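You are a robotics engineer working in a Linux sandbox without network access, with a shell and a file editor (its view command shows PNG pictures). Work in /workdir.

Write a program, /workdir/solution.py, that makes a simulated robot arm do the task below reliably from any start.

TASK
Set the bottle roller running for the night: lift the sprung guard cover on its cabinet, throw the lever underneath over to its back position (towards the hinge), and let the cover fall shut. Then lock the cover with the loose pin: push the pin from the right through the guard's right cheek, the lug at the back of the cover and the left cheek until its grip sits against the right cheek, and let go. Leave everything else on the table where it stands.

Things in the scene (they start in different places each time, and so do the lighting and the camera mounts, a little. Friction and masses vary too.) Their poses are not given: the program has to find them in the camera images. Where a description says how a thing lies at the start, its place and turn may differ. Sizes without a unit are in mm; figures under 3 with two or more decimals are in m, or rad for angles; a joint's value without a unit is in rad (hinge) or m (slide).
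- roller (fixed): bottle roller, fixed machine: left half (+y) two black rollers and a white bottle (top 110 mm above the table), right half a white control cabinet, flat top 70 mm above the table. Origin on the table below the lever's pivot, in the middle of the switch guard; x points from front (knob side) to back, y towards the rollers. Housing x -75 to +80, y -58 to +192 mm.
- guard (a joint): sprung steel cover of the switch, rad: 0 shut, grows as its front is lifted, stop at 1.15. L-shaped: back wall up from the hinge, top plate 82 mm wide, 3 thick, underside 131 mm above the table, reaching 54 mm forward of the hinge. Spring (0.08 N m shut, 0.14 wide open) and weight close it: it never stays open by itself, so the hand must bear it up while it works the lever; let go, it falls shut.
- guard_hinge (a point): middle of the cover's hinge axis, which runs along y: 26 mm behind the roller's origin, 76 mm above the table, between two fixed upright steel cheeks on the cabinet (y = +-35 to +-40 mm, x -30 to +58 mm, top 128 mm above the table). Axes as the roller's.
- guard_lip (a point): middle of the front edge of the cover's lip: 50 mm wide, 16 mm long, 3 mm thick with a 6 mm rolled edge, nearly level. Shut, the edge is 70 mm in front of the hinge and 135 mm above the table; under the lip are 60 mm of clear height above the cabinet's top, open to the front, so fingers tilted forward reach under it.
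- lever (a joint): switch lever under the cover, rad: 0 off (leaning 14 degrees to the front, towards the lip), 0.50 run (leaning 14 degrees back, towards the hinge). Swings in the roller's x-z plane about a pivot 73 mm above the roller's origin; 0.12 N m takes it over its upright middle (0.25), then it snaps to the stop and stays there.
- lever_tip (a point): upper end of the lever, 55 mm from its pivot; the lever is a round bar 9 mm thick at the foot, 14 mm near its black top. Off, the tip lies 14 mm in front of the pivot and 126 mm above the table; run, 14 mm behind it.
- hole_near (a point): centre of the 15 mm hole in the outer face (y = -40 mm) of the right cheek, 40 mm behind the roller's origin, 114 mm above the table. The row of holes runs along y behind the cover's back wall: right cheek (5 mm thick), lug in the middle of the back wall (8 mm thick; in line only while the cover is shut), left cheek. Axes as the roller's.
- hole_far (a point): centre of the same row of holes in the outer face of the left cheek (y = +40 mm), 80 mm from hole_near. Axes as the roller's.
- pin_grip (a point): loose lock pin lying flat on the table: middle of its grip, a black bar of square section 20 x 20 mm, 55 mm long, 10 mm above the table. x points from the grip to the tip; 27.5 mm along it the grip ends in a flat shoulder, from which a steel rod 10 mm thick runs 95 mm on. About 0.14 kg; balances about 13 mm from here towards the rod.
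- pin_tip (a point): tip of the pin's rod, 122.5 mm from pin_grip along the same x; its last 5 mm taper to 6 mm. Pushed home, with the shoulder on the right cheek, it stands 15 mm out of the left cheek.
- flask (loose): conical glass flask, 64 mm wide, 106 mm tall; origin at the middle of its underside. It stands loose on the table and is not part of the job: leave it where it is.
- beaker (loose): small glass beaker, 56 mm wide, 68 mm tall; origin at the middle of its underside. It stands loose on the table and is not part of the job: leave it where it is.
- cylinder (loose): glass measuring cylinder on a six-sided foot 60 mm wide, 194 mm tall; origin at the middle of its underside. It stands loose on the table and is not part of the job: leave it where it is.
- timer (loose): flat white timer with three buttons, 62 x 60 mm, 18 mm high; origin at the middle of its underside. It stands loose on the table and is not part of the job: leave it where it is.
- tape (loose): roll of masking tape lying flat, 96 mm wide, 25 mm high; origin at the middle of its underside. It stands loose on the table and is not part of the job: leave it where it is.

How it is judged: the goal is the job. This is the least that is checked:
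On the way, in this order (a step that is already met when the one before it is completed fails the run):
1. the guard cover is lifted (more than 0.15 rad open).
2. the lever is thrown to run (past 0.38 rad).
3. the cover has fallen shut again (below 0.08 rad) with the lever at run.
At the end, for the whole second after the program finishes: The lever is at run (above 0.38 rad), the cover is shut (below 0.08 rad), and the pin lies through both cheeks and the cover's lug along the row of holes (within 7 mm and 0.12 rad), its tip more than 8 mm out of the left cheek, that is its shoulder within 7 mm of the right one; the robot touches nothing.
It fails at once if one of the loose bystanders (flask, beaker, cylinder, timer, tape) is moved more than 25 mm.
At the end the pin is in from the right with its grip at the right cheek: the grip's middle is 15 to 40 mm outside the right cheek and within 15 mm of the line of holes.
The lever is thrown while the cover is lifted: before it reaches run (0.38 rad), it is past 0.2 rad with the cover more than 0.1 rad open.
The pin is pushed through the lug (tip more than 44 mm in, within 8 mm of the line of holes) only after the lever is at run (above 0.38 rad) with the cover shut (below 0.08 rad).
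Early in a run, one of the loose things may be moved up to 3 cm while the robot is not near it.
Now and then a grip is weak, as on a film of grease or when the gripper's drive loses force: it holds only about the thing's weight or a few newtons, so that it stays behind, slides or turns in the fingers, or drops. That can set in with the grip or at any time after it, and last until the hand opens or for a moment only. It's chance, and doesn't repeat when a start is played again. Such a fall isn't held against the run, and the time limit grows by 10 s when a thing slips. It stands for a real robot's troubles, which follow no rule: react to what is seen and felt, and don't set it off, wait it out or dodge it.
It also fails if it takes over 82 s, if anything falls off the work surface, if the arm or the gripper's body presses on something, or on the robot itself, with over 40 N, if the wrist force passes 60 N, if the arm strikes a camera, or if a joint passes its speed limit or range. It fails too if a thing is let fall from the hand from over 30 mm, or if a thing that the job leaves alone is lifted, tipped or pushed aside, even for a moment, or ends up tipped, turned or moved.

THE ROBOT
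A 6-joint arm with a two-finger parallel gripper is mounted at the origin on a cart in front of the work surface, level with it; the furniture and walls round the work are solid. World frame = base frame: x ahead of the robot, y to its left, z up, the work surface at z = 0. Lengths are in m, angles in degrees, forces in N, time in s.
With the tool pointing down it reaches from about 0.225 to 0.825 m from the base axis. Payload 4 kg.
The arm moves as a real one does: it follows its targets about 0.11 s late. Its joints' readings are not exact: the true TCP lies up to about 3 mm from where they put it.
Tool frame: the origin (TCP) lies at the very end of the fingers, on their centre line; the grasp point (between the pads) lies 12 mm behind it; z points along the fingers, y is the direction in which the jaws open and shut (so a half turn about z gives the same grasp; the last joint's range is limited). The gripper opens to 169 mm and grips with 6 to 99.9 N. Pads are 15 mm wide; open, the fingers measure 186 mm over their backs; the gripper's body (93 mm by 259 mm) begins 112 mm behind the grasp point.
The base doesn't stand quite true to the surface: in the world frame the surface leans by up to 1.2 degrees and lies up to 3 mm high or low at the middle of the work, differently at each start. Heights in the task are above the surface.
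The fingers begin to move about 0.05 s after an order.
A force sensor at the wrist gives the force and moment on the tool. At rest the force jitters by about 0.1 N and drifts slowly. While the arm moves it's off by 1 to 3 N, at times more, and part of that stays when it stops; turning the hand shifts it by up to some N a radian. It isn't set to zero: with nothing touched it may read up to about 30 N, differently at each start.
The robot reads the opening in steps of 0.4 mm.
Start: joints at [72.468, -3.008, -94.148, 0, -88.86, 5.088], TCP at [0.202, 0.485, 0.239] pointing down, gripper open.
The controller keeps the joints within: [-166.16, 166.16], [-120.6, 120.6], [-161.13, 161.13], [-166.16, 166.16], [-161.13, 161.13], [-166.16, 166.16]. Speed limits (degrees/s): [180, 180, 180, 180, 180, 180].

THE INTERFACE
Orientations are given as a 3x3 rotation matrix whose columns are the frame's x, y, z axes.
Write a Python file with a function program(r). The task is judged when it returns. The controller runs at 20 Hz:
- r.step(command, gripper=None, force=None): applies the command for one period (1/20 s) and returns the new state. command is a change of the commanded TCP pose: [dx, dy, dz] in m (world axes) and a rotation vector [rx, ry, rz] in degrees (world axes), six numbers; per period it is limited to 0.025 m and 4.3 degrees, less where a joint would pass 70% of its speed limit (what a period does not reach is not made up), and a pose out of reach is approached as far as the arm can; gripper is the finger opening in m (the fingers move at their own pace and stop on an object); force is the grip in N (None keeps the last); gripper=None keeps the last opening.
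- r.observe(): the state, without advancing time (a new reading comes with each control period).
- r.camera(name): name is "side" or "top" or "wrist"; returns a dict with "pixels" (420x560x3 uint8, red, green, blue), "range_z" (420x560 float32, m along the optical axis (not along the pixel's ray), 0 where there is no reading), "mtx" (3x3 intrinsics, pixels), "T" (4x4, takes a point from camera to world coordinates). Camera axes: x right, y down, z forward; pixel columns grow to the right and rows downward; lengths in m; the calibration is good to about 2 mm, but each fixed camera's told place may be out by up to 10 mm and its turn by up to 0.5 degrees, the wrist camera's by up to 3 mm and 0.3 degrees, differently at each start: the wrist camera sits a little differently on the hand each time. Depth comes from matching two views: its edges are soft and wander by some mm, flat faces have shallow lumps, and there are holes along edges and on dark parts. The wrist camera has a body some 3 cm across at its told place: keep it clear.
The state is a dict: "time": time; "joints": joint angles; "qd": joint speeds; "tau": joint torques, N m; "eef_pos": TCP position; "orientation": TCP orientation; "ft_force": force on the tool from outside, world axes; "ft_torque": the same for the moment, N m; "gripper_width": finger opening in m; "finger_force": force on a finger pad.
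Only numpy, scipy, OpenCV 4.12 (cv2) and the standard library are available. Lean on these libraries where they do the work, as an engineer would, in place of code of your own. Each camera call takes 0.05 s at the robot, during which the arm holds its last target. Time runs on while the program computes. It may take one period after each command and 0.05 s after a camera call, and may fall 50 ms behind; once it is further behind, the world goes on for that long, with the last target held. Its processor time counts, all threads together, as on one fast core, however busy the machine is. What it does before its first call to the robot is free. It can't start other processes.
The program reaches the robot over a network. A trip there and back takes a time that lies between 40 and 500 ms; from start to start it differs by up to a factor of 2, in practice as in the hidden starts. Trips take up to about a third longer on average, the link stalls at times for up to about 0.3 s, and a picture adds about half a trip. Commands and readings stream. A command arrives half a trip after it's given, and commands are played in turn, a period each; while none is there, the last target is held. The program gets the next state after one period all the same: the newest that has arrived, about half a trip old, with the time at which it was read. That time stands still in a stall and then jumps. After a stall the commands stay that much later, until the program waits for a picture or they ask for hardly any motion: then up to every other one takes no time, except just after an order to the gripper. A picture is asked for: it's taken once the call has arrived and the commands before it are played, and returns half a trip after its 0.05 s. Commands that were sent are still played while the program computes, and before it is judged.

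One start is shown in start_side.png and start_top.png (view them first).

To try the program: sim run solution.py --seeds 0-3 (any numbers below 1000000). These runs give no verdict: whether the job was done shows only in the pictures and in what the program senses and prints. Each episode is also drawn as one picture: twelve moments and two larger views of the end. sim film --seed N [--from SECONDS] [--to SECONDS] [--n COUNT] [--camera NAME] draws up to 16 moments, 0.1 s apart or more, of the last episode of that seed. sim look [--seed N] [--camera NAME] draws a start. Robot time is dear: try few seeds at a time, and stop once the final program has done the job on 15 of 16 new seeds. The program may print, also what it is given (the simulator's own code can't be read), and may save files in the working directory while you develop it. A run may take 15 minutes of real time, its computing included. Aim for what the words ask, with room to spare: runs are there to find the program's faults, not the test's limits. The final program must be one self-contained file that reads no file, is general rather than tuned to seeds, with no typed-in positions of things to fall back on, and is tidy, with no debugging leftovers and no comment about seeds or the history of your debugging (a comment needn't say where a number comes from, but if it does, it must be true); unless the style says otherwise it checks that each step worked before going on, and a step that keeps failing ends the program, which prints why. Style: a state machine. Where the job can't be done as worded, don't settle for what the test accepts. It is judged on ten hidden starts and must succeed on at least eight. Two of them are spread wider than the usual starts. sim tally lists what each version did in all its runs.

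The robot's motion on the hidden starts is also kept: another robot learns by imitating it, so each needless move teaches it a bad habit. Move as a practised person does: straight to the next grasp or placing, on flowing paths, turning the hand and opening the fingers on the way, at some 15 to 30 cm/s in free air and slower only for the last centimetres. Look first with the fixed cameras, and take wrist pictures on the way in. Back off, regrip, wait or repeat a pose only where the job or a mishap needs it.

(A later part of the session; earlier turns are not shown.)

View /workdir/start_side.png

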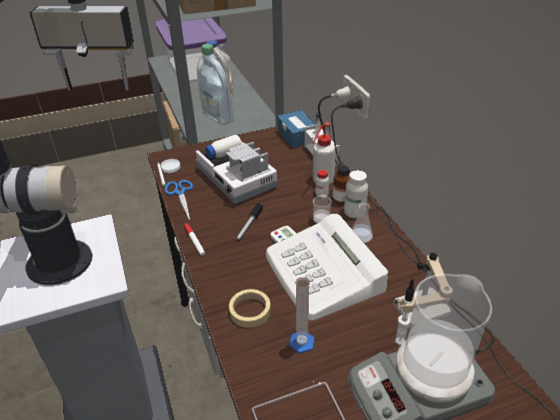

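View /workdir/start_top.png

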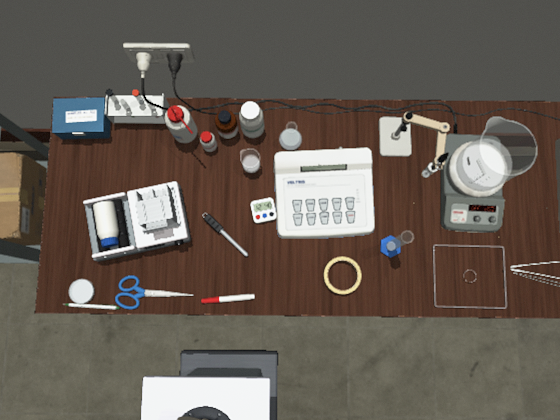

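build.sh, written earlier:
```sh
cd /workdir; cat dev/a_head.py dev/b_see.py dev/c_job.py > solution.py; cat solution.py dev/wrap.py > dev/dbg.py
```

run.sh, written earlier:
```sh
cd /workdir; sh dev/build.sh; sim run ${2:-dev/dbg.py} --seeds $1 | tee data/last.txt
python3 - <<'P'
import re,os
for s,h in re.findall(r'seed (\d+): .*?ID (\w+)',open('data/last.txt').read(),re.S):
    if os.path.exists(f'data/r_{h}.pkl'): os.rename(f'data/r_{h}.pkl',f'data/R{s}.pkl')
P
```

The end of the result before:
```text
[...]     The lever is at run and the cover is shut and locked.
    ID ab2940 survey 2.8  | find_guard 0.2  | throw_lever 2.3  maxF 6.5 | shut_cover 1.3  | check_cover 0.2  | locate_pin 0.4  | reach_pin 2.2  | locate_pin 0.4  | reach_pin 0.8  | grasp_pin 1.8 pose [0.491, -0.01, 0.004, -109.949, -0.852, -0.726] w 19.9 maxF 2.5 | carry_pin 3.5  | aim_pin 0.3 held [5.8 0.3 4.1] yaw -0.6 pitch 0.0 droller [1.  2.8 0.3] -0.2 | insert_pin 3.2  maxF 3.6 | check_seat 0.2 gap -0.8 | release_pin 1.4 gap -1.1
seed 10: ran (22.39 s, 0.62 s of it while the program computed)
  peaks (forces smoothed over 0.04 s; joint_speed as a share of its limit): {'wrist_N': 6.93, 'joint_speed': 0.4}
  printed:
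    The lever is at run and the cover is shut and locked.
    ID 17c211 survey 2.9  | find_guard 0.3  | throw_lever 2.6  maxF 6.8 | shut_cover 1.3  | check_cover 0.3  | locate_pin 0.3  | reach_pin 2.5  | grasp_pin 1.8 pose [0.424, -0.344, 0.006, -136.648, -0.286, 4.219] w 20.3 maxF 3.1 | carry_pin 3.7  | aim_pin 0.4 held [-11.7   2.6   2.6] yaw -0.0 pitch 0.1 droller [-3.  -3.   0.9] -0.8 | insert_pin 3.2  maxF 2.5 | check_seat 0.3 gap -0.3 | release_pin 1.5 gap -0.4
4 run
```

```bash
cd /workdir; python3 dev/show.py 2,9 locate_pin,reach_pin,aim_pin,recover_pin; cat > dev/t5.py <<'E'
import pickle,sys
sys.path.insert(0,'.')
from solution import *
np.set_printoptions(suppress=True,linewidth=220)
def H(s):
    T=np.eye(4);T[:3,:3]=s['orientation'];T[:3,3]=s['eef_pos'];return T@HAND_DOWN
for s in sys.argv[1].split(','):
    log,pics,snaps,c2h=pickle.load(open(f'data/R{s}.pkl','rb'));ro=[x[1] for x in snaps if x[0]=='find_guard'][0]['roller']
    L=[l[1] for l in log if l[0]=='throw_lever'];x=np.array([apply(inverse(ro),l['eef_pos'])[0] for l in L])*1e3;f=np.array([H(l)[:3,1]@l['ft_torque']/.24 for l in L]);f-=f[0]
    print(s,np.interp([-55,-45,-40,-35,-30,-27,-24,-21,-18,-15,-12,-10,-8],x,f).round(1),'end',x[-1].round(1),f[-1].round(1))
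E
python3 dev/t5.py 0,1,2,3,4,5,7,8,9,10,15; python3 dev/t4.py 2,9,3,10; python3 - <<'E'
import pickle,numpy as np
log,pics,snaps,c2h=pickle.load(open(f'data/R2.pkl','rb'))
for t,s,c,g in log:
    if 11.7<s['time']<13.2: print(t,round(s['time'],2),s['eef_pos'].round(4),round(s['gripper_width'],4),round(s['finger_force'],1),s['ft_force'].round(1))
E
```

View /workdir/m.png

```text
0 [0.2 0.  0.  1.9 1.6 1.5 1.4 3.9 3.2 2.4 1.6 1.3 1.1] end -5.9 1.0
1 [ 0.  -0.1  1.5  1.8  1.5  1.3  1.3  3.6  2.7  2.   1.4  1.1  1. ] end -5.7 0.9
2 [ 0.1 -0.  -0.1  1.7  1.5  1.4  1.3  3.8  3.   2.3  1.5  1.1  1. ] end -5.8 1.0
3 [ 0.  -0.1  0.8  1.7  1.4  1.3  2.7  3.3  2.6  1.9  1.3  1.1  1. ] end -6.4 1.0
4 [ 0.1 -0.1  2.1  1.7  1.4  1.3  3.4  3.   2.2  1.5  1.1  1.   1. ] end -6.2 1.0
5 [0.  1.  1.8 1.6 1.4 1.3 3.2 2.5 1.8 1.2 1.  0.9 0.8] end -6.3 0.8
7 [-0.  -0.2  1.3  1.8  1.4  1.3  1.3  3.3  2.6  1.9  1.3  1.   1. ] end -6.0 0.9
8 [ 0.1 -0.   0.3  1.7  1.5  1.3  1.5  3.7  2.9  2.1  1.4  1.1  1. ] end -6.0 1.0
9 [ 0.1 -0.   1.9  1.7  1.5  1.4  2.5  3.   2.5  1.8  1.2  1.1  1.1] end -5.4 1.0
10 [-0.  -0.1 -0.1  1.7  1.6  2.2  2.8  3.6  2.8  2.   1.3  1.2  1. ] end -6.0 0.9
15 [ 0.  -0.1  1.4  1.7  1.5  1.4  1.7  2.9  2.3  1.9  1.3  1.1  1. ] end -6.3 1.0
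2 locate_pin [ 0.406 -0.248  0.004] [0.025, 0.025, 0.025, 0.025, 0.025] None None [  0.41   -0.26   -0.001 -71.522   0.692   0.344]
2 reach_pin [ 0.396 -0.25   0.005] [0.025, 0.025, 0.025, 0.025, 0.025] None None [  0.4    -0.261  -0.001 -71.848   0.793   0.337]
9 locate_pin [ 0.483 -0.004  0.009] [0.025, 0.025, 0.025, 0.025, 0.025] [-130.   46.  110.] [-85. 141. 138.] [   0.478   -0.016    0.004 -109.543   -0.572   -0.548]
9 reach_pin [ 0.483 -0.004  0.009] [0.025, 0.025, 0.025, 0.025, 0.025] [-130.   46.  110.] [-85. 141. 138.] [   0.478   -0.016    0.004 -109.543   -0.572   -0.548]
3 locate_pin [ 0.363 -0.385  0.   ] [0.025, 0.025, 0.025, -0.007, 0.025] [ -57. -159.  111.] [ -24. -123.  155.] [  0.368  -0.374  -0.     68.671  -0.77  -10.709]
3 reach_pin [ 0.361 -0.375  0.001] [0.025, 0.025, 0.025, -0.007, 0.025] [ -57. -158.  110.] [ -18. -123.  178.] [  0.366  -0.364   0.     68.845  -0.726 -10.651]
10 locate_pin [ 0.431 -0.329  0.008] [0.025, 0.025, 0.025, 0.013, 0.025] [ 26. 143. 112.] [ 50. 158. 163.] [   0.422   -0.338    0.005 -137.186   -0.259    3.991]
10 reach_pin [ 0.433 -0.336  0.009] [0.025, 0.025, 0.025, 0.013, 0.025] [ 27. 143. 110.] [ 56. 158. 187.] [   0.424   -0.344    0.006 -136.648   -0.286    4.219]
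carry_pin 11.72 [ 0.3977 -0.2598  0.0232] 0.0072 0.0 [-3.8 -0.3 -6.1]
carry_pin 11.78 [ 0.3985 -0.2602  0.0327] 0.0024 0.0 [-3.6 -1.2 -6.1]
recover_pin 11.82 [ 0.3992 -0.2606  0.041 ] 0.0012 0.0 [-3.4 -1.7 -5.7]
recover_pin 11.87 [ 0.3999 -0.2609  0.051 ] 0.0004 0.0 [-2.9 -2.3 -5.9]
recover_pin 11.93 [ 0.4001 -0.2607  0.0626] 0.0004 0.0 [-3.8 -1.3 -5.6]
recover_pin 11.97 [ 0.4005 -0.2604  0.072 ] 0.0004 0.0 [-3.5 -0.9 -4.9]
recover_pin 12.03 [ 0.4011 -0.2598  0.0799] 0.0024 0.0 [-3.6 -0.9 -3.7]
recover_pin 12.04 [ 0.4014 -0.2598  0.0817] 0.0044 0.0 [-3.7 -1.  -3.6]
recover_pin 12.09 [ 0.4019 -0.2597  0.085 ] 0.0143 0.0 [-3.8 -0.9 -5.3]
recover_pin 12.16 [ 0.4018 -0.2594  0.0874] 0.0295 0.0 [-3.7 -0.8 -7.1]
recover_pin 12.2 [ 0.4013 -0.2591  0.0895] 0.0346 0.0 [-3.4 -1.7 -7.3]
recover_pin 12.28 [ 0.4007 -0.2589  0.0964] 0.0374 0.0 [-3.4 -2.  -7.4]
recover_pin 12.32 [ 0.4007 -0.259   0.1034] 0.0378 0.0 [-3.6 -1.1 -7.2]
recover_pin 12.38 [ 0.401  -0.2593  0.1134] 0.0378 0.0 [-4.1 -0.9 -6.4]
recover_pin 12.43 [ 0.4013 -0.2594  0.1212] 0.0378 0.0 [-3.8 -0.4 -6.1]
recover_pin 12.45 [ 0.4014 -0.2595  0.126 ] 0.0378 0.0 [-3.4 -1.3 -5.8]
recover_pin 12.5 [ 0.4017 -0.2597  0.1355] 0.0378 0.0 [-3.2 -2.7 -5.9]
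recover_pin 12.55 [ 0.4019 -0.2599  0.1443] 0.0378 0.0 [-3.4 -2.1 -5.7]
```

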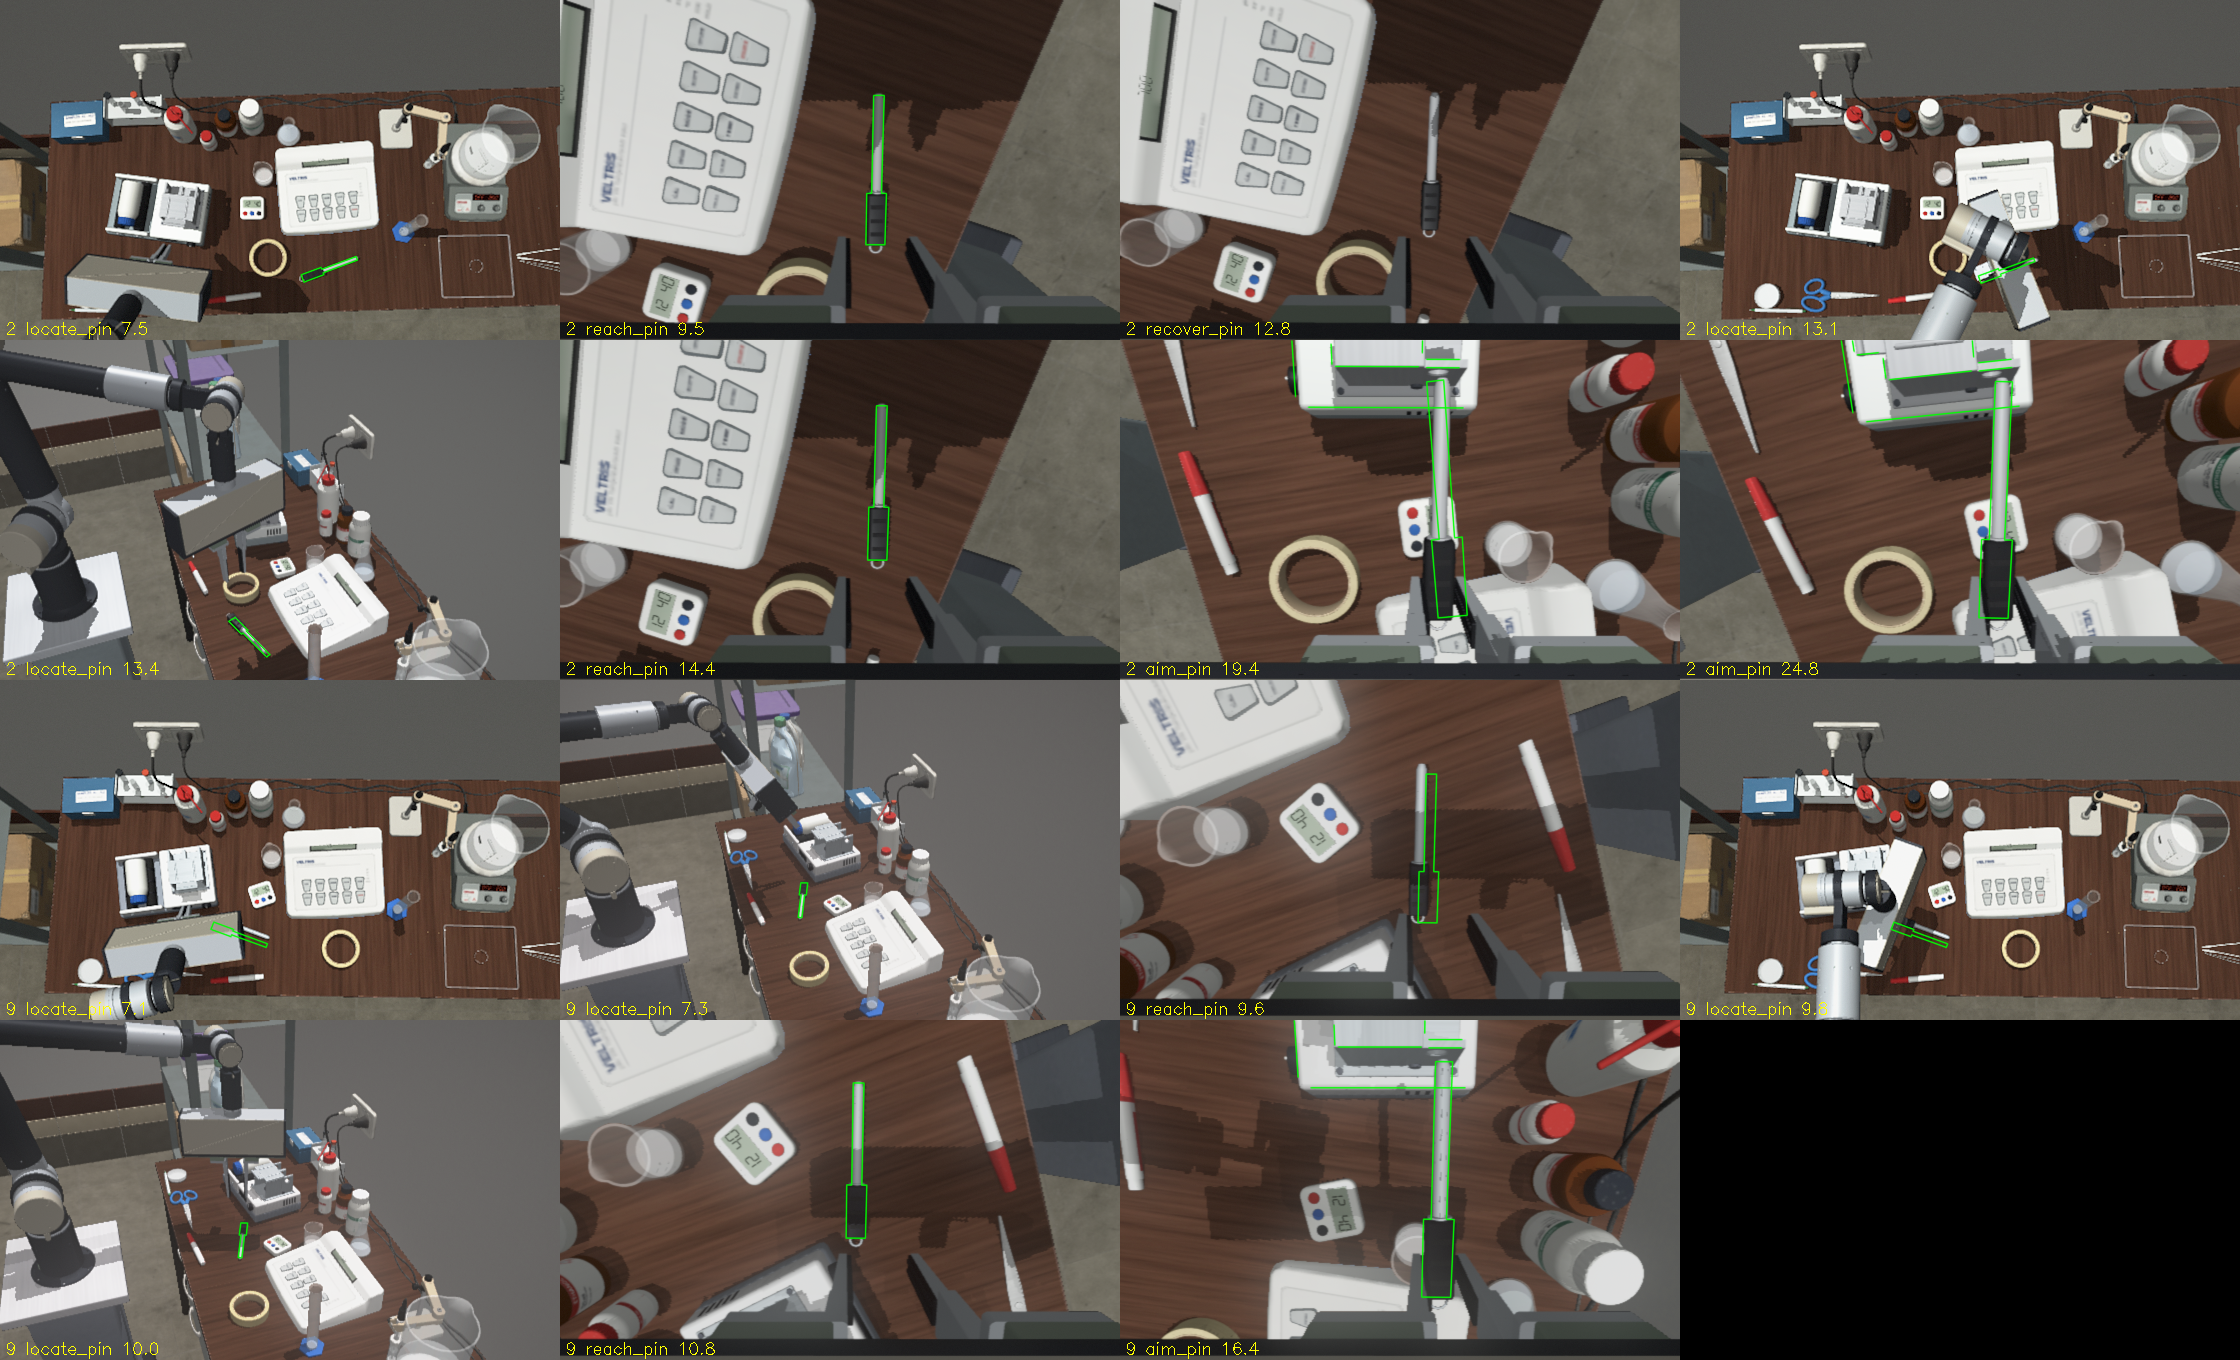

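```bash
cd /workdir; python3 - <<'E'
import pickle
from solution import *
o=[]
for s in range(20):
    d=pickle.load(open(f'data/F{s}.pkl','rb'));pic=Picture(d['top']);tb=find_table(pic);ro=find_roller(pic,tb);p=pic.cloud(tb)[pic.valid];q=pic.cloud(ro)[pic.valid]
    c=p[(p[:,0]>.42)&(p[:,0]<.6)&(p[:,1]<-.4)&(p[:,1]>-.53)]
    o.append((round(float(c[:,2].max()),3),int((height_map(c)>.15).sum()),round(float(q[(abs(q[:,:2])<.07).all(1),2].max()),3)))
print(o)
E
cat > dev/sub.py <<'E'
def sub(f,*pairs):
    s=open(f).read()
    for a,b in pairs:
        if isinstance(a,tuple):
            i=s.index(a[0]);j=s.index(a[1],i);s=s[:i]+b+s[j:]
        else:
            assert s.count(a)==1,(a,s.count(a));s=s.replace(a,b)
    open(f,'w').write(s)
E
PYTHONPATH=dev python3 - <<'E'
from sub import sub
sub('dev/b_see.py',
(('def tops(points)','    top = np.c_'),'''def tops(points, lowest):
    """The upper surface of whatever stands higher than lowest, and the flanks of tall things below it."""
    heights = height_map(points)
    # Depth wears down the thin top of the measuring cylinder, so anything slim and tall gets its height.
    tall = ndimage.maximum_filter(heights > 0.150, 3) & (heights > 0.10)
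    heights[tall] = np.maximum(heights[tall], CYLINDER_TOP)
    cells = np.argwhere(heights > lowest)
'''),
("so anything slim and tall gets its height","so anything tall is given at least its height"),
(('    step = 0.0005\n    for reach','    xs = SHOULDER +'),'''    step = 0.00025
    xs, ys = np.arange(0.036, 0.1141, 0.002), np.arange(-reach - 0.005, reach + 0.0051, step)
    slope = ndimage.gaussian_filter(np.log(pic.sample(pin, grid(xs, ys))[..., 2] + 10.0), (0.7, 2.5), order=(0, 1))
    both_edges = np.maximum(-slope[:, :-40] * slope[:, 40:], 0) ** 0.35
    ends = np.arange(both_edges.shape[1])
    lines = np.round(np.linspace(*np.meshgrid(ends, ends, indexing='ij'), len(xs), axis=-1)).astype(int)
    support = ndimage.gaussian_filter(both_edges[np.arange(len(xs)), lines].mean(axis=2), 1.0)
    if support.max() < 0.02:
        return None
    first, last = ys[20:][list(np.unravel_index(support.argmax(), support.shape))]
    turn = (last - first) / (xs[-1] - xs[0])
    pin = pin @ frame((0, first - turn * xs[0], 0), np.degrees(turn))
'''),
("def refine_pin(pic, pin):","def refine_pin(pic, pin, reach):"),
("with the rod's edges and ends;","with the rod's edges and foot;"),
("np.log(line + 10.0), 2.0,","np.log(line + 10.0), 4.0,"),
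("refine_pin(pic, best[1])","refine_pin(pic, best[1], 0.007)"),
("HOLD_AT, 0, 0)))\n","HOLD_AT, 0, 0)), 0.004)\n"),
("    black = cv2.morphologyEx(blackish(pic.rgb).astype(np.uint8),","    black = blackish(pic.rgb) & ~ndimage.maximum_filter(pic.valid & (p[..., 2] > highest + 0.03), 7)\n    black = cv2.morphologyEx(black.astype(np.uint8),"),
)
sub('dev/a_head.py',("ROD = TIP - SHOULDER\n","ROD = TIP - SHOULDER\n\nCYLINDER_TOP = 0.195\n"))
sub('dev/c_job.py',
('''        self.table = None
''','''        self.top_table = None     # the table as the top camera has it
        self.table = None         # the same frame, set right by the wrist camera
'''),
(('        self.table = find_table(self.overview)','        self.arm.move(route(self.arm.pose, self.before'),'''        self.table = self.top_table = find_table(self.overview)
        self.roller = find_roller(self.overview, self.table)
        self.obstacles = apply(self.table, tops(self.overview.cloud(self.table)[self.overview.valid], 0.03))
'''),
(('        self.table = find_table(pic)','        return self.throw_lever'),'''        table = find_table(pic)
        x, y, _ = apply(inverse(table), self.roller[:3, 3])
        roller = refine_roller(pic, table @ frame((x, y, 0), heading(self.roller)))
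        if roller is None:
            return self.retry(self.find_guard, 'the shut cover is not where the top camera put it')
        shift = apply(inverse(table), roller[:3, 3]) - apply(inverse(self.table), self.roller[:3, 3])
        self.table, self.roller = table @ frame(shift * [1, 1, 0]), roller
'''),
(("        stroke = [","        self.withdraw()\n        return self.retry"),'''        def push_to(x, speed, lead_in=()):
            if not arm.move([*lead_in, (self.at_switch(x, 0.112), speed)], until=pressing):
                arm.hold(lambda: pressing() or arm.arrived(), 0.8)
            places, loads = np.transpose(trace)
            return places, ndimage.median_filter(loads, 3, mode='nearest')

        x, load = push_to(-0.0065, 0.03, [(self.at_switch(-0.072, 0.116), 0.2), (self.at_switch(-0.050, 0.106), 0.1),
                                          (self.at_switch(-0.028, 0.112), 0.055)])
        # The cover's load eases as it opens; the lever adds to it and lets go once it is over its middle.
        under = x > -0.034
        extra = load[under] - np.minimum.accumulate(load[under])
        met = x[under][extra > 0.8].min(initial=np.inf)
        if met < -0.012:
            if x[-1] < met + 0.013 and load[-1] < 5.0:
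                x, load = push_to(met + 0.017, 0.02)
            if x[-1] > met + 0.013 and 0.3 < load[-1] < load[x > met].max(initial=0.0) - 1.0:
                return self.shut_cover
        # No clear snap: the lever is at run only if its stop is felt where it should be.
        if load[-1] < 5.0 and x[-1] > -0.010:
            x, load = push_to(0.004, 0.004)
        if trace[-1][1] > 5.0 and x[-1] > -0.010:
            return self.shut_cover
'''),
(("        table = find_table(self.overview)\n        points","        return self.reach_pin"),'''        points, before = pic.cloud(self.top_table), self.overview.cloud(self.top_table)
        hidden = hand_pixels(pic, self.arm.hand, 6) | ndimage.maximum_filter(pic.valid & (points[..., 2] > 0.23), 13)
        seen = np.vstack([points[pic.valid & ~hidden], before[self.overview.valid & hidden]])
        self.obstacles = apply(self.table, tops(seen, 0.032))
        pin = find_pin(pic, self.top_table, self.highest_pin())
        if pin is not None:
            pin = self.table @ inverse(self.top_table) @ pin
        else:
            side = self.arm.look('side')
            pin = find_pin(side, find_table(side), 0.035)
        if pin is None:
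            away = to_pose(self.roller @ frame((-0.14, 0.16, 0.22)))
            self.arm.move(route(self.arm.pose, away, self.obstacles))
            return self.retry(self.locate_pin, 'the pin is not in view')
        self.pin = pin
        self.obstacles = self.without_pin(self.obstacles)
'''),
(("    def without_pin","    def grasp_pin"),'''    def highest_pin(self):
        """The pin starts on the table, but once dropped it may lie on top of something."""
        return 0.035 if self.pin_home is None else 0.17

    def without_pin(self, points):
        x, y, z = apply(inverse(self.pin), points).T
        return points[(x < -0.048) | (x > TIP + 0.012) | (np.abs(y) > 0.022) | (z > 0.022)]

    def sight_pin(self, pic):
        """Takes the exact place of the pin and of its neighbours from a wrist picture; False if it isn't there."""
        table = find_table(pic)
        pic.valid &= ~hand_pixels(pic, pic.T @ self.arm.camera_to_hand, 8)
        pin = find_pin(pic, table, self.highest_pin())
        if pin is None:
            return False
        self.pin = pin
        near = apply(table, tops(pic.cloud(table)[pic.valid], 0.014))
        self.obstacles = self.without_pin(np.vstack([self.obstacles, near]))
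        return True

    def over_pin(self):
        """Above the grasp and a little behind it, where the fingers don't hide the grip."""
        return backed_off(plan_grasp(self.pin, self.obstacles), 0.125, behind=0.015)

    def reach_pin(self):
        self.arm.move(route(self.arm.pose, self.over_pin(), self.obstacles), OPEN)
        if not self.sight_pin(self.arm.look('wrist')):
            return self.retry(self.locate_pin, 'the pin is not under the hand')
        return self.grasp_pin

'''),
(('def backed_off','def raised'),'''def backed_off(pose, distance, behind=0.0):
    """The pose drawn back along the fingers, and along the hand's -x."""
    return turned_into_range(np.r_[apply(to_frame(pose), (-behind, 0, distance)), pose[3:]])


'''),
(("        arm.move([(raised(arm.pose, max(0.0, 0.165","\n\ndef program"),'''        arm.move([(raised(arm.pose, max(0.0, 0.150 - arm.pose[2])), 0.2)], OPEN)
        pic = arm.look('wrist')
        self.gap = shoulder_gap(pic, self.hole)
        if self.gap is not None and self.gap < 0.050:
            follow_up = self.push_home
        elif not self.sight_pin(pic):
            follow_up = self.locate_pin
        else:
            follow_up = self.grasp_pin if abs(wrap(heading(self.pin) - arm.pose[3])) < 30 else self.reach_pin
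        return self.retry(follow_up, 'the pin has slipped out of the fingers')
'''),
)
sub('dev/b_see.py',("def find_pin(pic, table, highest=0.035):","def find_pin(pic, table, highest):"),
("    black = blackish(pic.rgb) & ~ndimage.maximum_filter(pic.valid & (p[..., 2] > highest + 0.03), 7)\n","    black = blackish(pic.rgb) & ~pic.masked\n"),
("        self.valid = self.depth > 0\n","        self.valid = self.depth > 0\n        self.masked = np.zeros_like(self.valid)\n"),
("    def cloud(self, ref):",'''    def mask(self, pixels):
        """Leaves the pixels out of what is searched."""
        self.masked |= pixels
        self.valid &= ~pixels

    def cloud(self, ref):'''))
sub('dev/c_job.py',("pic.valid &= ~hand_pixels(pic, pic.T @ self.arm.camera_to_hand, 8)","pic.mask(hand_pixels(pic, pic.T @ self.arm.camera_to_hand, 6))"),
("        seen = np.vstack([points[pic.valid & ~hidden],","        pic.mask(hidden)\n        seen = np.vstack([points[pic.valid],"))
E
sh dev/build.sh; cat > dev/t6.py <<'E'
import pickle,sys,glob,re
sys.path.insert(0,'.')
from solution import *
np.set_printoptions(suppress=True,linewidth=220)
for f in sorted(glob.glob('data/R*.pkl'),key=lambda f:int(re.findall(r'\d+',f)[0])):
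    log,pics,snaps,c2h=pickle.load(open(f,'rb'));o=[]
    for tag,n,p,st in pics:
        if n!='wrist':continue
        pic=Picture(p)
        if tag=='aim_pin':
            h=held_pin(pic,pic.T@c2h);o.append(('held',None) if h is None else ('held',(h[:3,3]*1e3).round(1).tolist(),round(float(heading(h)),1),round(float(np.degrees(h[2,0])),1)))
        if tag in('reach_pin','recover_pin'):
            tb=find_table(pic);pic.mask(hand_pixels(pic,pic.T@c2h,6));q=find_pin(pic,tb,.17);o.append(None if q is None else ((q[:3,3]*1e3).round(1).tolist(),round(float(heading(q)),1)))
    print(f,o)
E
python3 dev/t6.py
```

```text
[(0.175, 21, 0.143), (0.172, 22, 0.141), (0.169, 26, 0.144), (0.162, 11, 0.143), (0.172, 21, 0.144), (0.169, 18, 0.141), (0.17, 23, 0.142), (0.166, 19, 0.142), (0.169, 29, 0.141), (0.17, 22, 0.143), (0.172, 24, 0.143), (0.17, 19, 0.145), (0.17, 19, 0.144), (0.169, 15, 0.141), (0.166, 13, 0.143), (0.173, 23, 0.141), (0.169, 21, 0.143), (0.169, 21, 0.142), (0.172, 18, 0.147), (0.169, 22, 0.143)]
data/R0.pkl [([458.3, -390.3, 9.2], -175.8), ('held', [-9.1, 0.1, 2.0], -0.1, 10.1)]
data/R1.pkl [([469.6, -398.8, 12.0], -71.8), ('held', [7.1, 2.7, 4.0], -1.9, -0.4)]
data/R2.pkl [([396.5, -249.9, 4.7], -72.0), ([393.1, -249.9, 4.5], -72.0), ([393.1, -250.0, 4.7], -72.0), ('held', [5.8, 1.3, 5.2], -0.8, -0.2), ('held', [5.8, -0.8, 5.2], 0.8, -0.3)]
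data/R3.pkl [([360.6, -375.1, 1.3], 68.6), ('held', [-11.9, 1.3, 1.1], -0.0, 0.1)]
data/R4.pkl [([439.0, -310.4, 9.5], 89.2), ('held', [-12.1, 0.4, 5.2], 0.1, -0.0)]
data/R5.pkl [([412.3, -308.8, 4.5], -92.1), ('held', [-12.6, -0.4, 4.4], 0.2, 0.1)]
data/R7.pkl [([338.6, -314.6, 7.8], 55.7), ('held', [-11.9, 1.5, 4.0], -0.1, -0.0)]
data/R8.pkl [([479.8, -124.2, 8.6], -145.7), ('held', [-11.7, 1.4, 4.7], 0.0, 0.1)]
data/R9.pkl [([489.2, -15.5, 9.0], -109.8), ([489.4, -15.2, 9.0], -109.8), ('held', [5.6, -0.9, 4.1], 0.3, -0.0)]
data/R10.pkl [([432.9, -335.9, 9.5], -136.6), ('held', [-11.7, 2.4, 2.6], 0.1, -0.1)]
data/R15.pkl [([576.6, -34.7, 10.4], -178.9), ('held', [-10.2, 6.0, -1.1], -10.0, 18.2)]
```

```bash
cd /workdir; cat > dev/t7.py <<'E'
import pickle,sys
sys.path.insert(0,'.')
from solution import *
ims=[]
for s in sys.argv[1].split(','):
    log,pics,snaps,c2h=pickle.load(open(f'data/R{s}.pkl','rb'))
    for tag,n,p,st in pics:
        if tag!='aim_pin':continue
        pic=Picture(p);h=held_pin(pic,pic.T@c2h)
        if h is None: continue
        im=pic.sample(pic.T@c2h@h,grid(np.arange(.13,-.03,-.0002),np.arange(.02,-.0201,-.0002))).astype(np.uint8)[...,::-1].copy()
        for c in(75,125): im[:512:6,c]=(0,255,0)
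        for c in(50,150): im[512::6,c]=(0,255,0)
        im[512,::4]=im[37,::4]=(0,255,0);cv2.putText(im,s,(5,20),0,.6,(0,255,255),2);ims.append(im)
cv2.imwrite('m.png',np.hstack(ims))
E
python3 dev/t7.py 0,1,2,4,5,9,10,15
```

View /workdir/m.png

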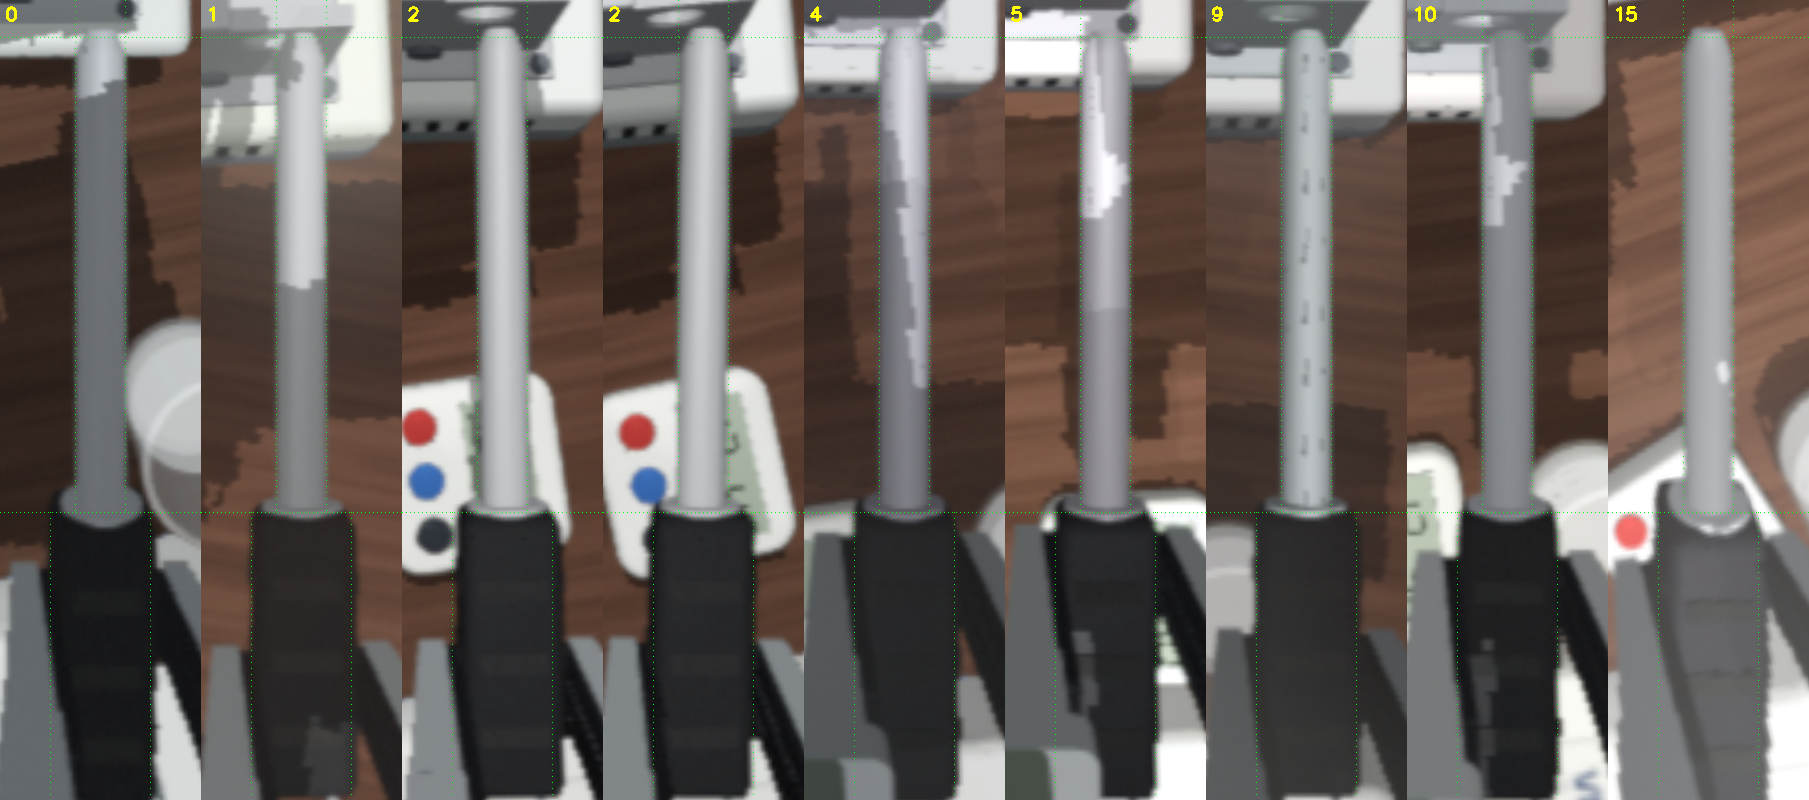

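```bash
cd /workdir; cat > dev/t8.py <<'E'
import pickle,sys,glob,re
sys.path.insert(0,'.')
from solution import *
np.set_printoptions(suppress=True,linewidth=220)
for f in sorted(glob.glob('data/R*.pkl'),key=lambda f:int(re.findall(r'\d+',f)[0])):
    log,pics,snaps,c2h=pickle.load(open(f,'rb'));o=[];last=snaps[-1][1];hole=last['roller']@frame(HOLE,90)
    pin=[x[1] for x in snaps if x[0]=='reach_pin'][-1]['pin']
    for want in('reach_pin','check_seat','release_pin'):
        pic=Picture([p for p in pics if p[0]==want and p[1]=='wrist'][-1][2])
        c=pic.sample(pin if want=='reach_pin' else hole@frame((-.0275,0,0)),grid(np.linspace(-.005,.022,10),[-.003,0,.003],.008)).reshape(-1,3)
        o.append((np.percentile(c,80,axis=0).round().tolist(),round(float(blackish(c).mean()),1)))
        if want!='reach_pin':
            p=pic.cloud(hole)[pic.valid];m=(abs(p[:,1])<.006)&(abs(p[:,2]-.002)<.007)&(p[:,0]>.07)&(p[:,0]<.11);o.append(round(float(np.sort(p[m,0])[-5])*1e3,1))
    print(f[5:-4],o)
E
python3 dev/t8.py
```

```text
R0 [([72.0, 74.0, 74.0], 1.0), ([25.0, 26.0, 26.0], 1.0), 92.9, ([28.0, 29.0, 30.0], 1.0), 92.6]
R1 [([56.0, 53.0, 52.0], 1.0), ([51.0, 50.0, 49.0], 1.0), 95.1, ([64.0, 62.0, 61.0], 1.0), 92.1]
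R2 [([55.0, 56.0, 58.0], 1.0), ([41.0, 41.0, 44.0], 1.0), 94.8, ([41.0, 42.0, 44.0], 1.0), 92.4]
R3 [([24.0, 25.0, 25.0], 1.0), ([26.0, 26.0, 27.0], 1.0), 94.5, ([27.0, 27.0, 28.0], 1.0), 92.8]
R4 [([33.0, 32.0, 33.0], 1.0), ([35.0, 34.0, 37.0], 1.0), 94.9, ([36.0, 35.0, 37.0], 1.0), 92.5]
R5 [([60.0, 60.0, 62.0], 1.0), ([38.0, 38.0, 40.0], 1.0), 94.5, ([69.0, 70.0, 73.0], 1.0), 91.7]
R7 [([19.0, 19.0, 20.0], 1.0), ([26.0, 27.0, 27.0], 1.0), 94.4, ([21.0, 21.0, 22.0], 1.0), 93.5]
R8 [([31.0, 31.0, 32.0], 1.0), ([21.0, 21.0, 22.0], 1.0), 94.6, ([21.0, 21.0, 23.0], 1.0), 92.9]
R9 [([41.0, 38.0, 39.0], 1.0), ([55.0, 55.0, 56.0], 1.0), 95.6, ([55.0, 55.0, 56.0], 1.0), 94.1]
R10 [([66.0, 65.0, 68.0], 1.0), ([41.0, 42.0, 41.0], 1.0), 93.6, ([70.0, 70.0, 72.0], 1.0), 92.8]
R15 [([44.0, 42.0, 44.0], 1.0), ([78.0, 77.0, 82.0], 0.9), 92.6, ([77.0, 77.0, 82.0], 0.9), 91.3]
```

```bash
cd /workdir; PYTHONPATH=dev python3 - <<'E'
from sub import sub
sub('dev/a_head.py',("CYLINDER_TOP = 0.195\n","CYLINDER_TOP = 0.195\nBLACK, BLACK_IN_GLARE = 85, 125\n"))
sub('dev/b_see.py',
(("def blackish","def pin_match"),'''def blackish(rgb, limit):
    return colourless(rgb) & (brightest(rgb) < limit)


'''),
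("def pin_match(pic, ref, centres, yaws):","def pin_match(pic, ref, centres, yaws, limit):"),
("blackish(rgb[:, :, :len(grip)])","blackish(rgb[:, :, :len(grip)], limit)"),
("def find_pin(pic, table, highest):","def find_pin(pic, table, highest, limit=BLACK):"),
("blackish(pic.rgb) &","blackish(pic.rgb, limit) &"),
("pin_match(pic, table, centres, yaws)","pin_match(pic, table, centres, yaws, limit)"),
("    return None if best[1] is None else refine_pin(pic, best[1], 0.007)\n",'''    if best[1] is not None:
        return refine_pin(pic, best[1], 0.007)
    return find_pin(pic, table, highest, BLACK_IN_GLARE) if limit == BLACK else None
'''),
("count, labels, boxes","_, labels, boxes"),
(("    p = pic.cloud(hole)[pic.valid]\n    bay","    return gaps[grip[0]] - hidden"),'''    p = pic.cloud(hole)[pic.valid]
    rod = np.sort(p[(np.abs(p[:, 1]) < 0.006) & (np.abs(p[:, 2] - 0.003) < 0.007) & (p[:, 0] < ROD + 0.010), 0])
    if np.count_nonzero(np.abs(rod - 0.020) < 0.009) < 60:
        return None
    found = [ROD - 0.001 - rod[-5]] if rod[-5] > ROD - 0.009 else []
    # Seen from beyond it, the cheek's top hides a little of the grip.
    eye = apply(inverse(hole), pic.T[:3, 3])
    hidden = 0.001 + max(eye[0], 0.0) / eye[2] * 0.006
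    gaps = np.arange(-0.004, 0.060, 0.0005)
    strip = pic.sample(hole, grid(-gaps, [-0.003, 0.0, 0.003], 0.008))
    for limit in (BLACK, BLACK_IN_GLARE):
        grip = np.flatnonzero(np.convolve(blackish(strip, limit).sum(axis=1) >= 2, np.ones(20), 'valid') == 20)
        if len(grip):
            found.append(gaps[grip[0]] - hidden)
            break
'''),
("    return gaps[grip[0]] - hidden\n","    return min(found, default=None)\n"),
("    The frame hole lies in the near hole, with x along the row.\n","    Told by the tip's depth outline beyond the far cheek and by where the black grip begins.\n    The frame hole lies in the near hole, with x along the row.\n"),
)
E
sh dev/build.sh
cat > dev/hooks.py <<'E'

def HOOK(job,rec):
    arm=job.arm
    def once(name,f):
        orig=getattr(job,name);n=[0]
        def g():
            n[0]+=1
            return f(orig) if n[0]==1 else orig()
        g.__name__=name;setattr(job,name,g)
    def drop_after(steps):
        def f(orig):
            st=arm.step;k=[0]
            def s(p,opening=None):
                k[0]+=1;st(p,{steps:.024,steps+5:0.}.get(k[0],opening))
            arm.step=s;nx=orig();arm.step=st;return nx
        return f
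    def droop(pitch):
        def f(orig):
            global plan_grasp
            pg=plan_grasp;plan_grasp=lambda pin,ob:turned_into_range(to_pose(pin@frame((.012,0,.003),pitch=pitch)@frame((0,0,-.005))))
            nx=orig();plan_grasp=pg;job.held=frame((-.012,0,.005));job.pin_home=pg(job.pin,job.obstacles);return nx
        return f
    def short(orig):
        h=job.held;job.held=h@frame((.014,0,0));nx=orig();job.held=h;return nx
    def miss(orig):
        h=job.held;job.held=h@frame((0,0,.009));nx=orig();job.held=h;return nx
    def twice(orig):
        orig();job.withdraw();return orig()
    def beside(orig):
        r=job.roller;job.roller=r@frame((0,.019,0));nx=orig();job.roller=r;return nx
    for m in MODE:
        if m[0]=='drop': once('carry_pin',drop_after(m[1]))
        if m[0]=='dropin': once('insert_pin',drop_after(m[1]))
        if m[0]=='droop': once('grasp_pin',droop(m[1]))
        if m[0]=='short': once('insert_pin',short)
        if m[0]=='miss': once('insert_pin',miss)
        if m[0]=='twice': once('throw_lever',twice)
        if m[0]=='beside': once('throw_lever',beside)
E
cat > dev/hk.sh <<'E'
cd /workdir; sh dev/build.sh; (cat dev/dbg.py dev/hooks.py; echo "MODE=$2") > dev/hk.py; sh dev/run.sh $1 dev/hk.py | grep -v '^1 run'
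E
sh dev/hk.sh 11 "[('twice',),('short',)]"; sh dev/hk.sh 12 "[('beside',),('droop',-45)]"; sh dev/hk.sh 13 "[('drop',35),('miss',)]"
```

```text
seed 11: ran (28.23 s, 0.42 s of it while the program computed)
  peaks (forces smoothed over 0.04 s; joint_speed as a share of its limit): {'wrist_N': 19.15, 'joint_speed': 0.61}
  printed:
    23.0 s: the grip has stopped short of the cheek
    The lever is at run and the cover is shut and locked.
    ID babdf6 survey 2.9  | find_guard 0.3  | throw_lever 2.5  maxF 6.5 | throw_lever 4.4  maxF 14.0 | shut_cover 1.4  | check_cover 0.3  | locate_pin 0.3  | reach_pin 2.2  | grasp_pin 1.8 pose [0.451, -0.116, -0.002, 97.017, 0.387, -0.462] w 19.9 maxF 2.2 | carry_pin 1.6  | aim_pin 0.5 held [-12.4  -1.1   4.6] yaw 0.0 pitch -0.1 droller [2.  1.  1.2] -0.1 | insert_pin 3.3  maxF 2.0 | check_seat 0.3 gap 8.0 | push_home 2.1  maxF 6.9 | check_seat 0.3 gap -0.0 | release_pin 1.5 gap -0.1
seed 11 drawn, picture: /workdir/pics/film_34_11.png
seed 12: ran (30.02 s, 0.49 s of it while the program computed)
  peaks (forces smoothed over 0.04 s; joint_speed as a share of its limit): {'wrist_N': 13.19, 'joint_speed': 0.63}
  printed:
    9.4 s: the lever was not felt to go over
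    18.4 s: the fingers did not get hold of the grip
    The lever is at run and the cover is shut and locked.
    ID cdac25 survey 2.4  | find_guard 0.2  | throw_lever 6.8  maxF 3.0 | find_guard 0.2  | throw_lever 2.3  maxF 7.1 | shut_cover 1.3  | check_cover 0.2  | locate_pin 0.2  | reach_pin 2.8  | grasp_pin 2.0 pose [0.435, -0.45, 0.1, 95.904, -44.486, -0.664] w 37.8 maxF 22.7 | reach_pin 1.3  | grasp_pin 1.6 pose [0.428, -0.367, 0.006, 95.618, 0.518, -0.454] w 19.9 maxF 2.9 | carry_pin 2.3  | aim_pin 0.2 held [-11.7   0.7   4.6] yaw 0.2 pitch -0.2 droller [-0.7  1.7  0.3] -0.5 | insert_pin 3.2  maxF 4.2 | check_seat 0.2 gap -0.3 | release_pin 1.3 gap -0.5
seed 12 drawn, picture: /workdir/pics/film_35_12.png
seed 13: ran (30.9 s, 0.38 s of it while the program computed)
  peaks (forces smoothed over 0.04 s; joint_speed as a share of its limit): {'wrist_N': 37.89, 'joint_speed': 0.47}
  printed:
    15.3 s: the pin has slipped out of the fingers
    22.5 s: the pin did not go in
    The lever is at run and the cover is shut and locked.
    ID 46e553 survey 2.7  | find_guard 0.3  | throw_lever 2.3  maxF 6.2 | shut_cover 1.3  | check_cover 0.4  | locate_pin 0.3  | reach_pin 2.8  | grasp_pin 1.8 pose [0.342, -0.423, 0.005, -52.871, 0.59, -0.399] w 19.9 maxF 2.9 | carry_pin 2.5  | recover_pin 1.0  | reach_pin 1.5  | grasp_pin 1.8 pose [0.451, -0.005, 0.006, 22.317, 0.451, 0.551] w 19.9 maxF 2.8 | carry_pin 1.8  | aim_pin 0.3 held [-12.9  -1.2   4.9] yaw -0.2 pitch -0.0 droller [-0.   3.8  0.6] -0.3 | insert_pin 1.8  maxF 9.4 | back_out 1.5  | aim_pin 0.5 held [-17.6  -1.6   4.9] yaw 0.4 pitch -1.3 droller [-0.2 -0.5  0. ] 1.0 | insert_pin 3.3  maxF 1.9 | check_seat 0.3 gap -0.4 | release_pin 1.4 gap -0.2
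seed 13 drawn, picture: /workdir/pics/film_36_13.png
```

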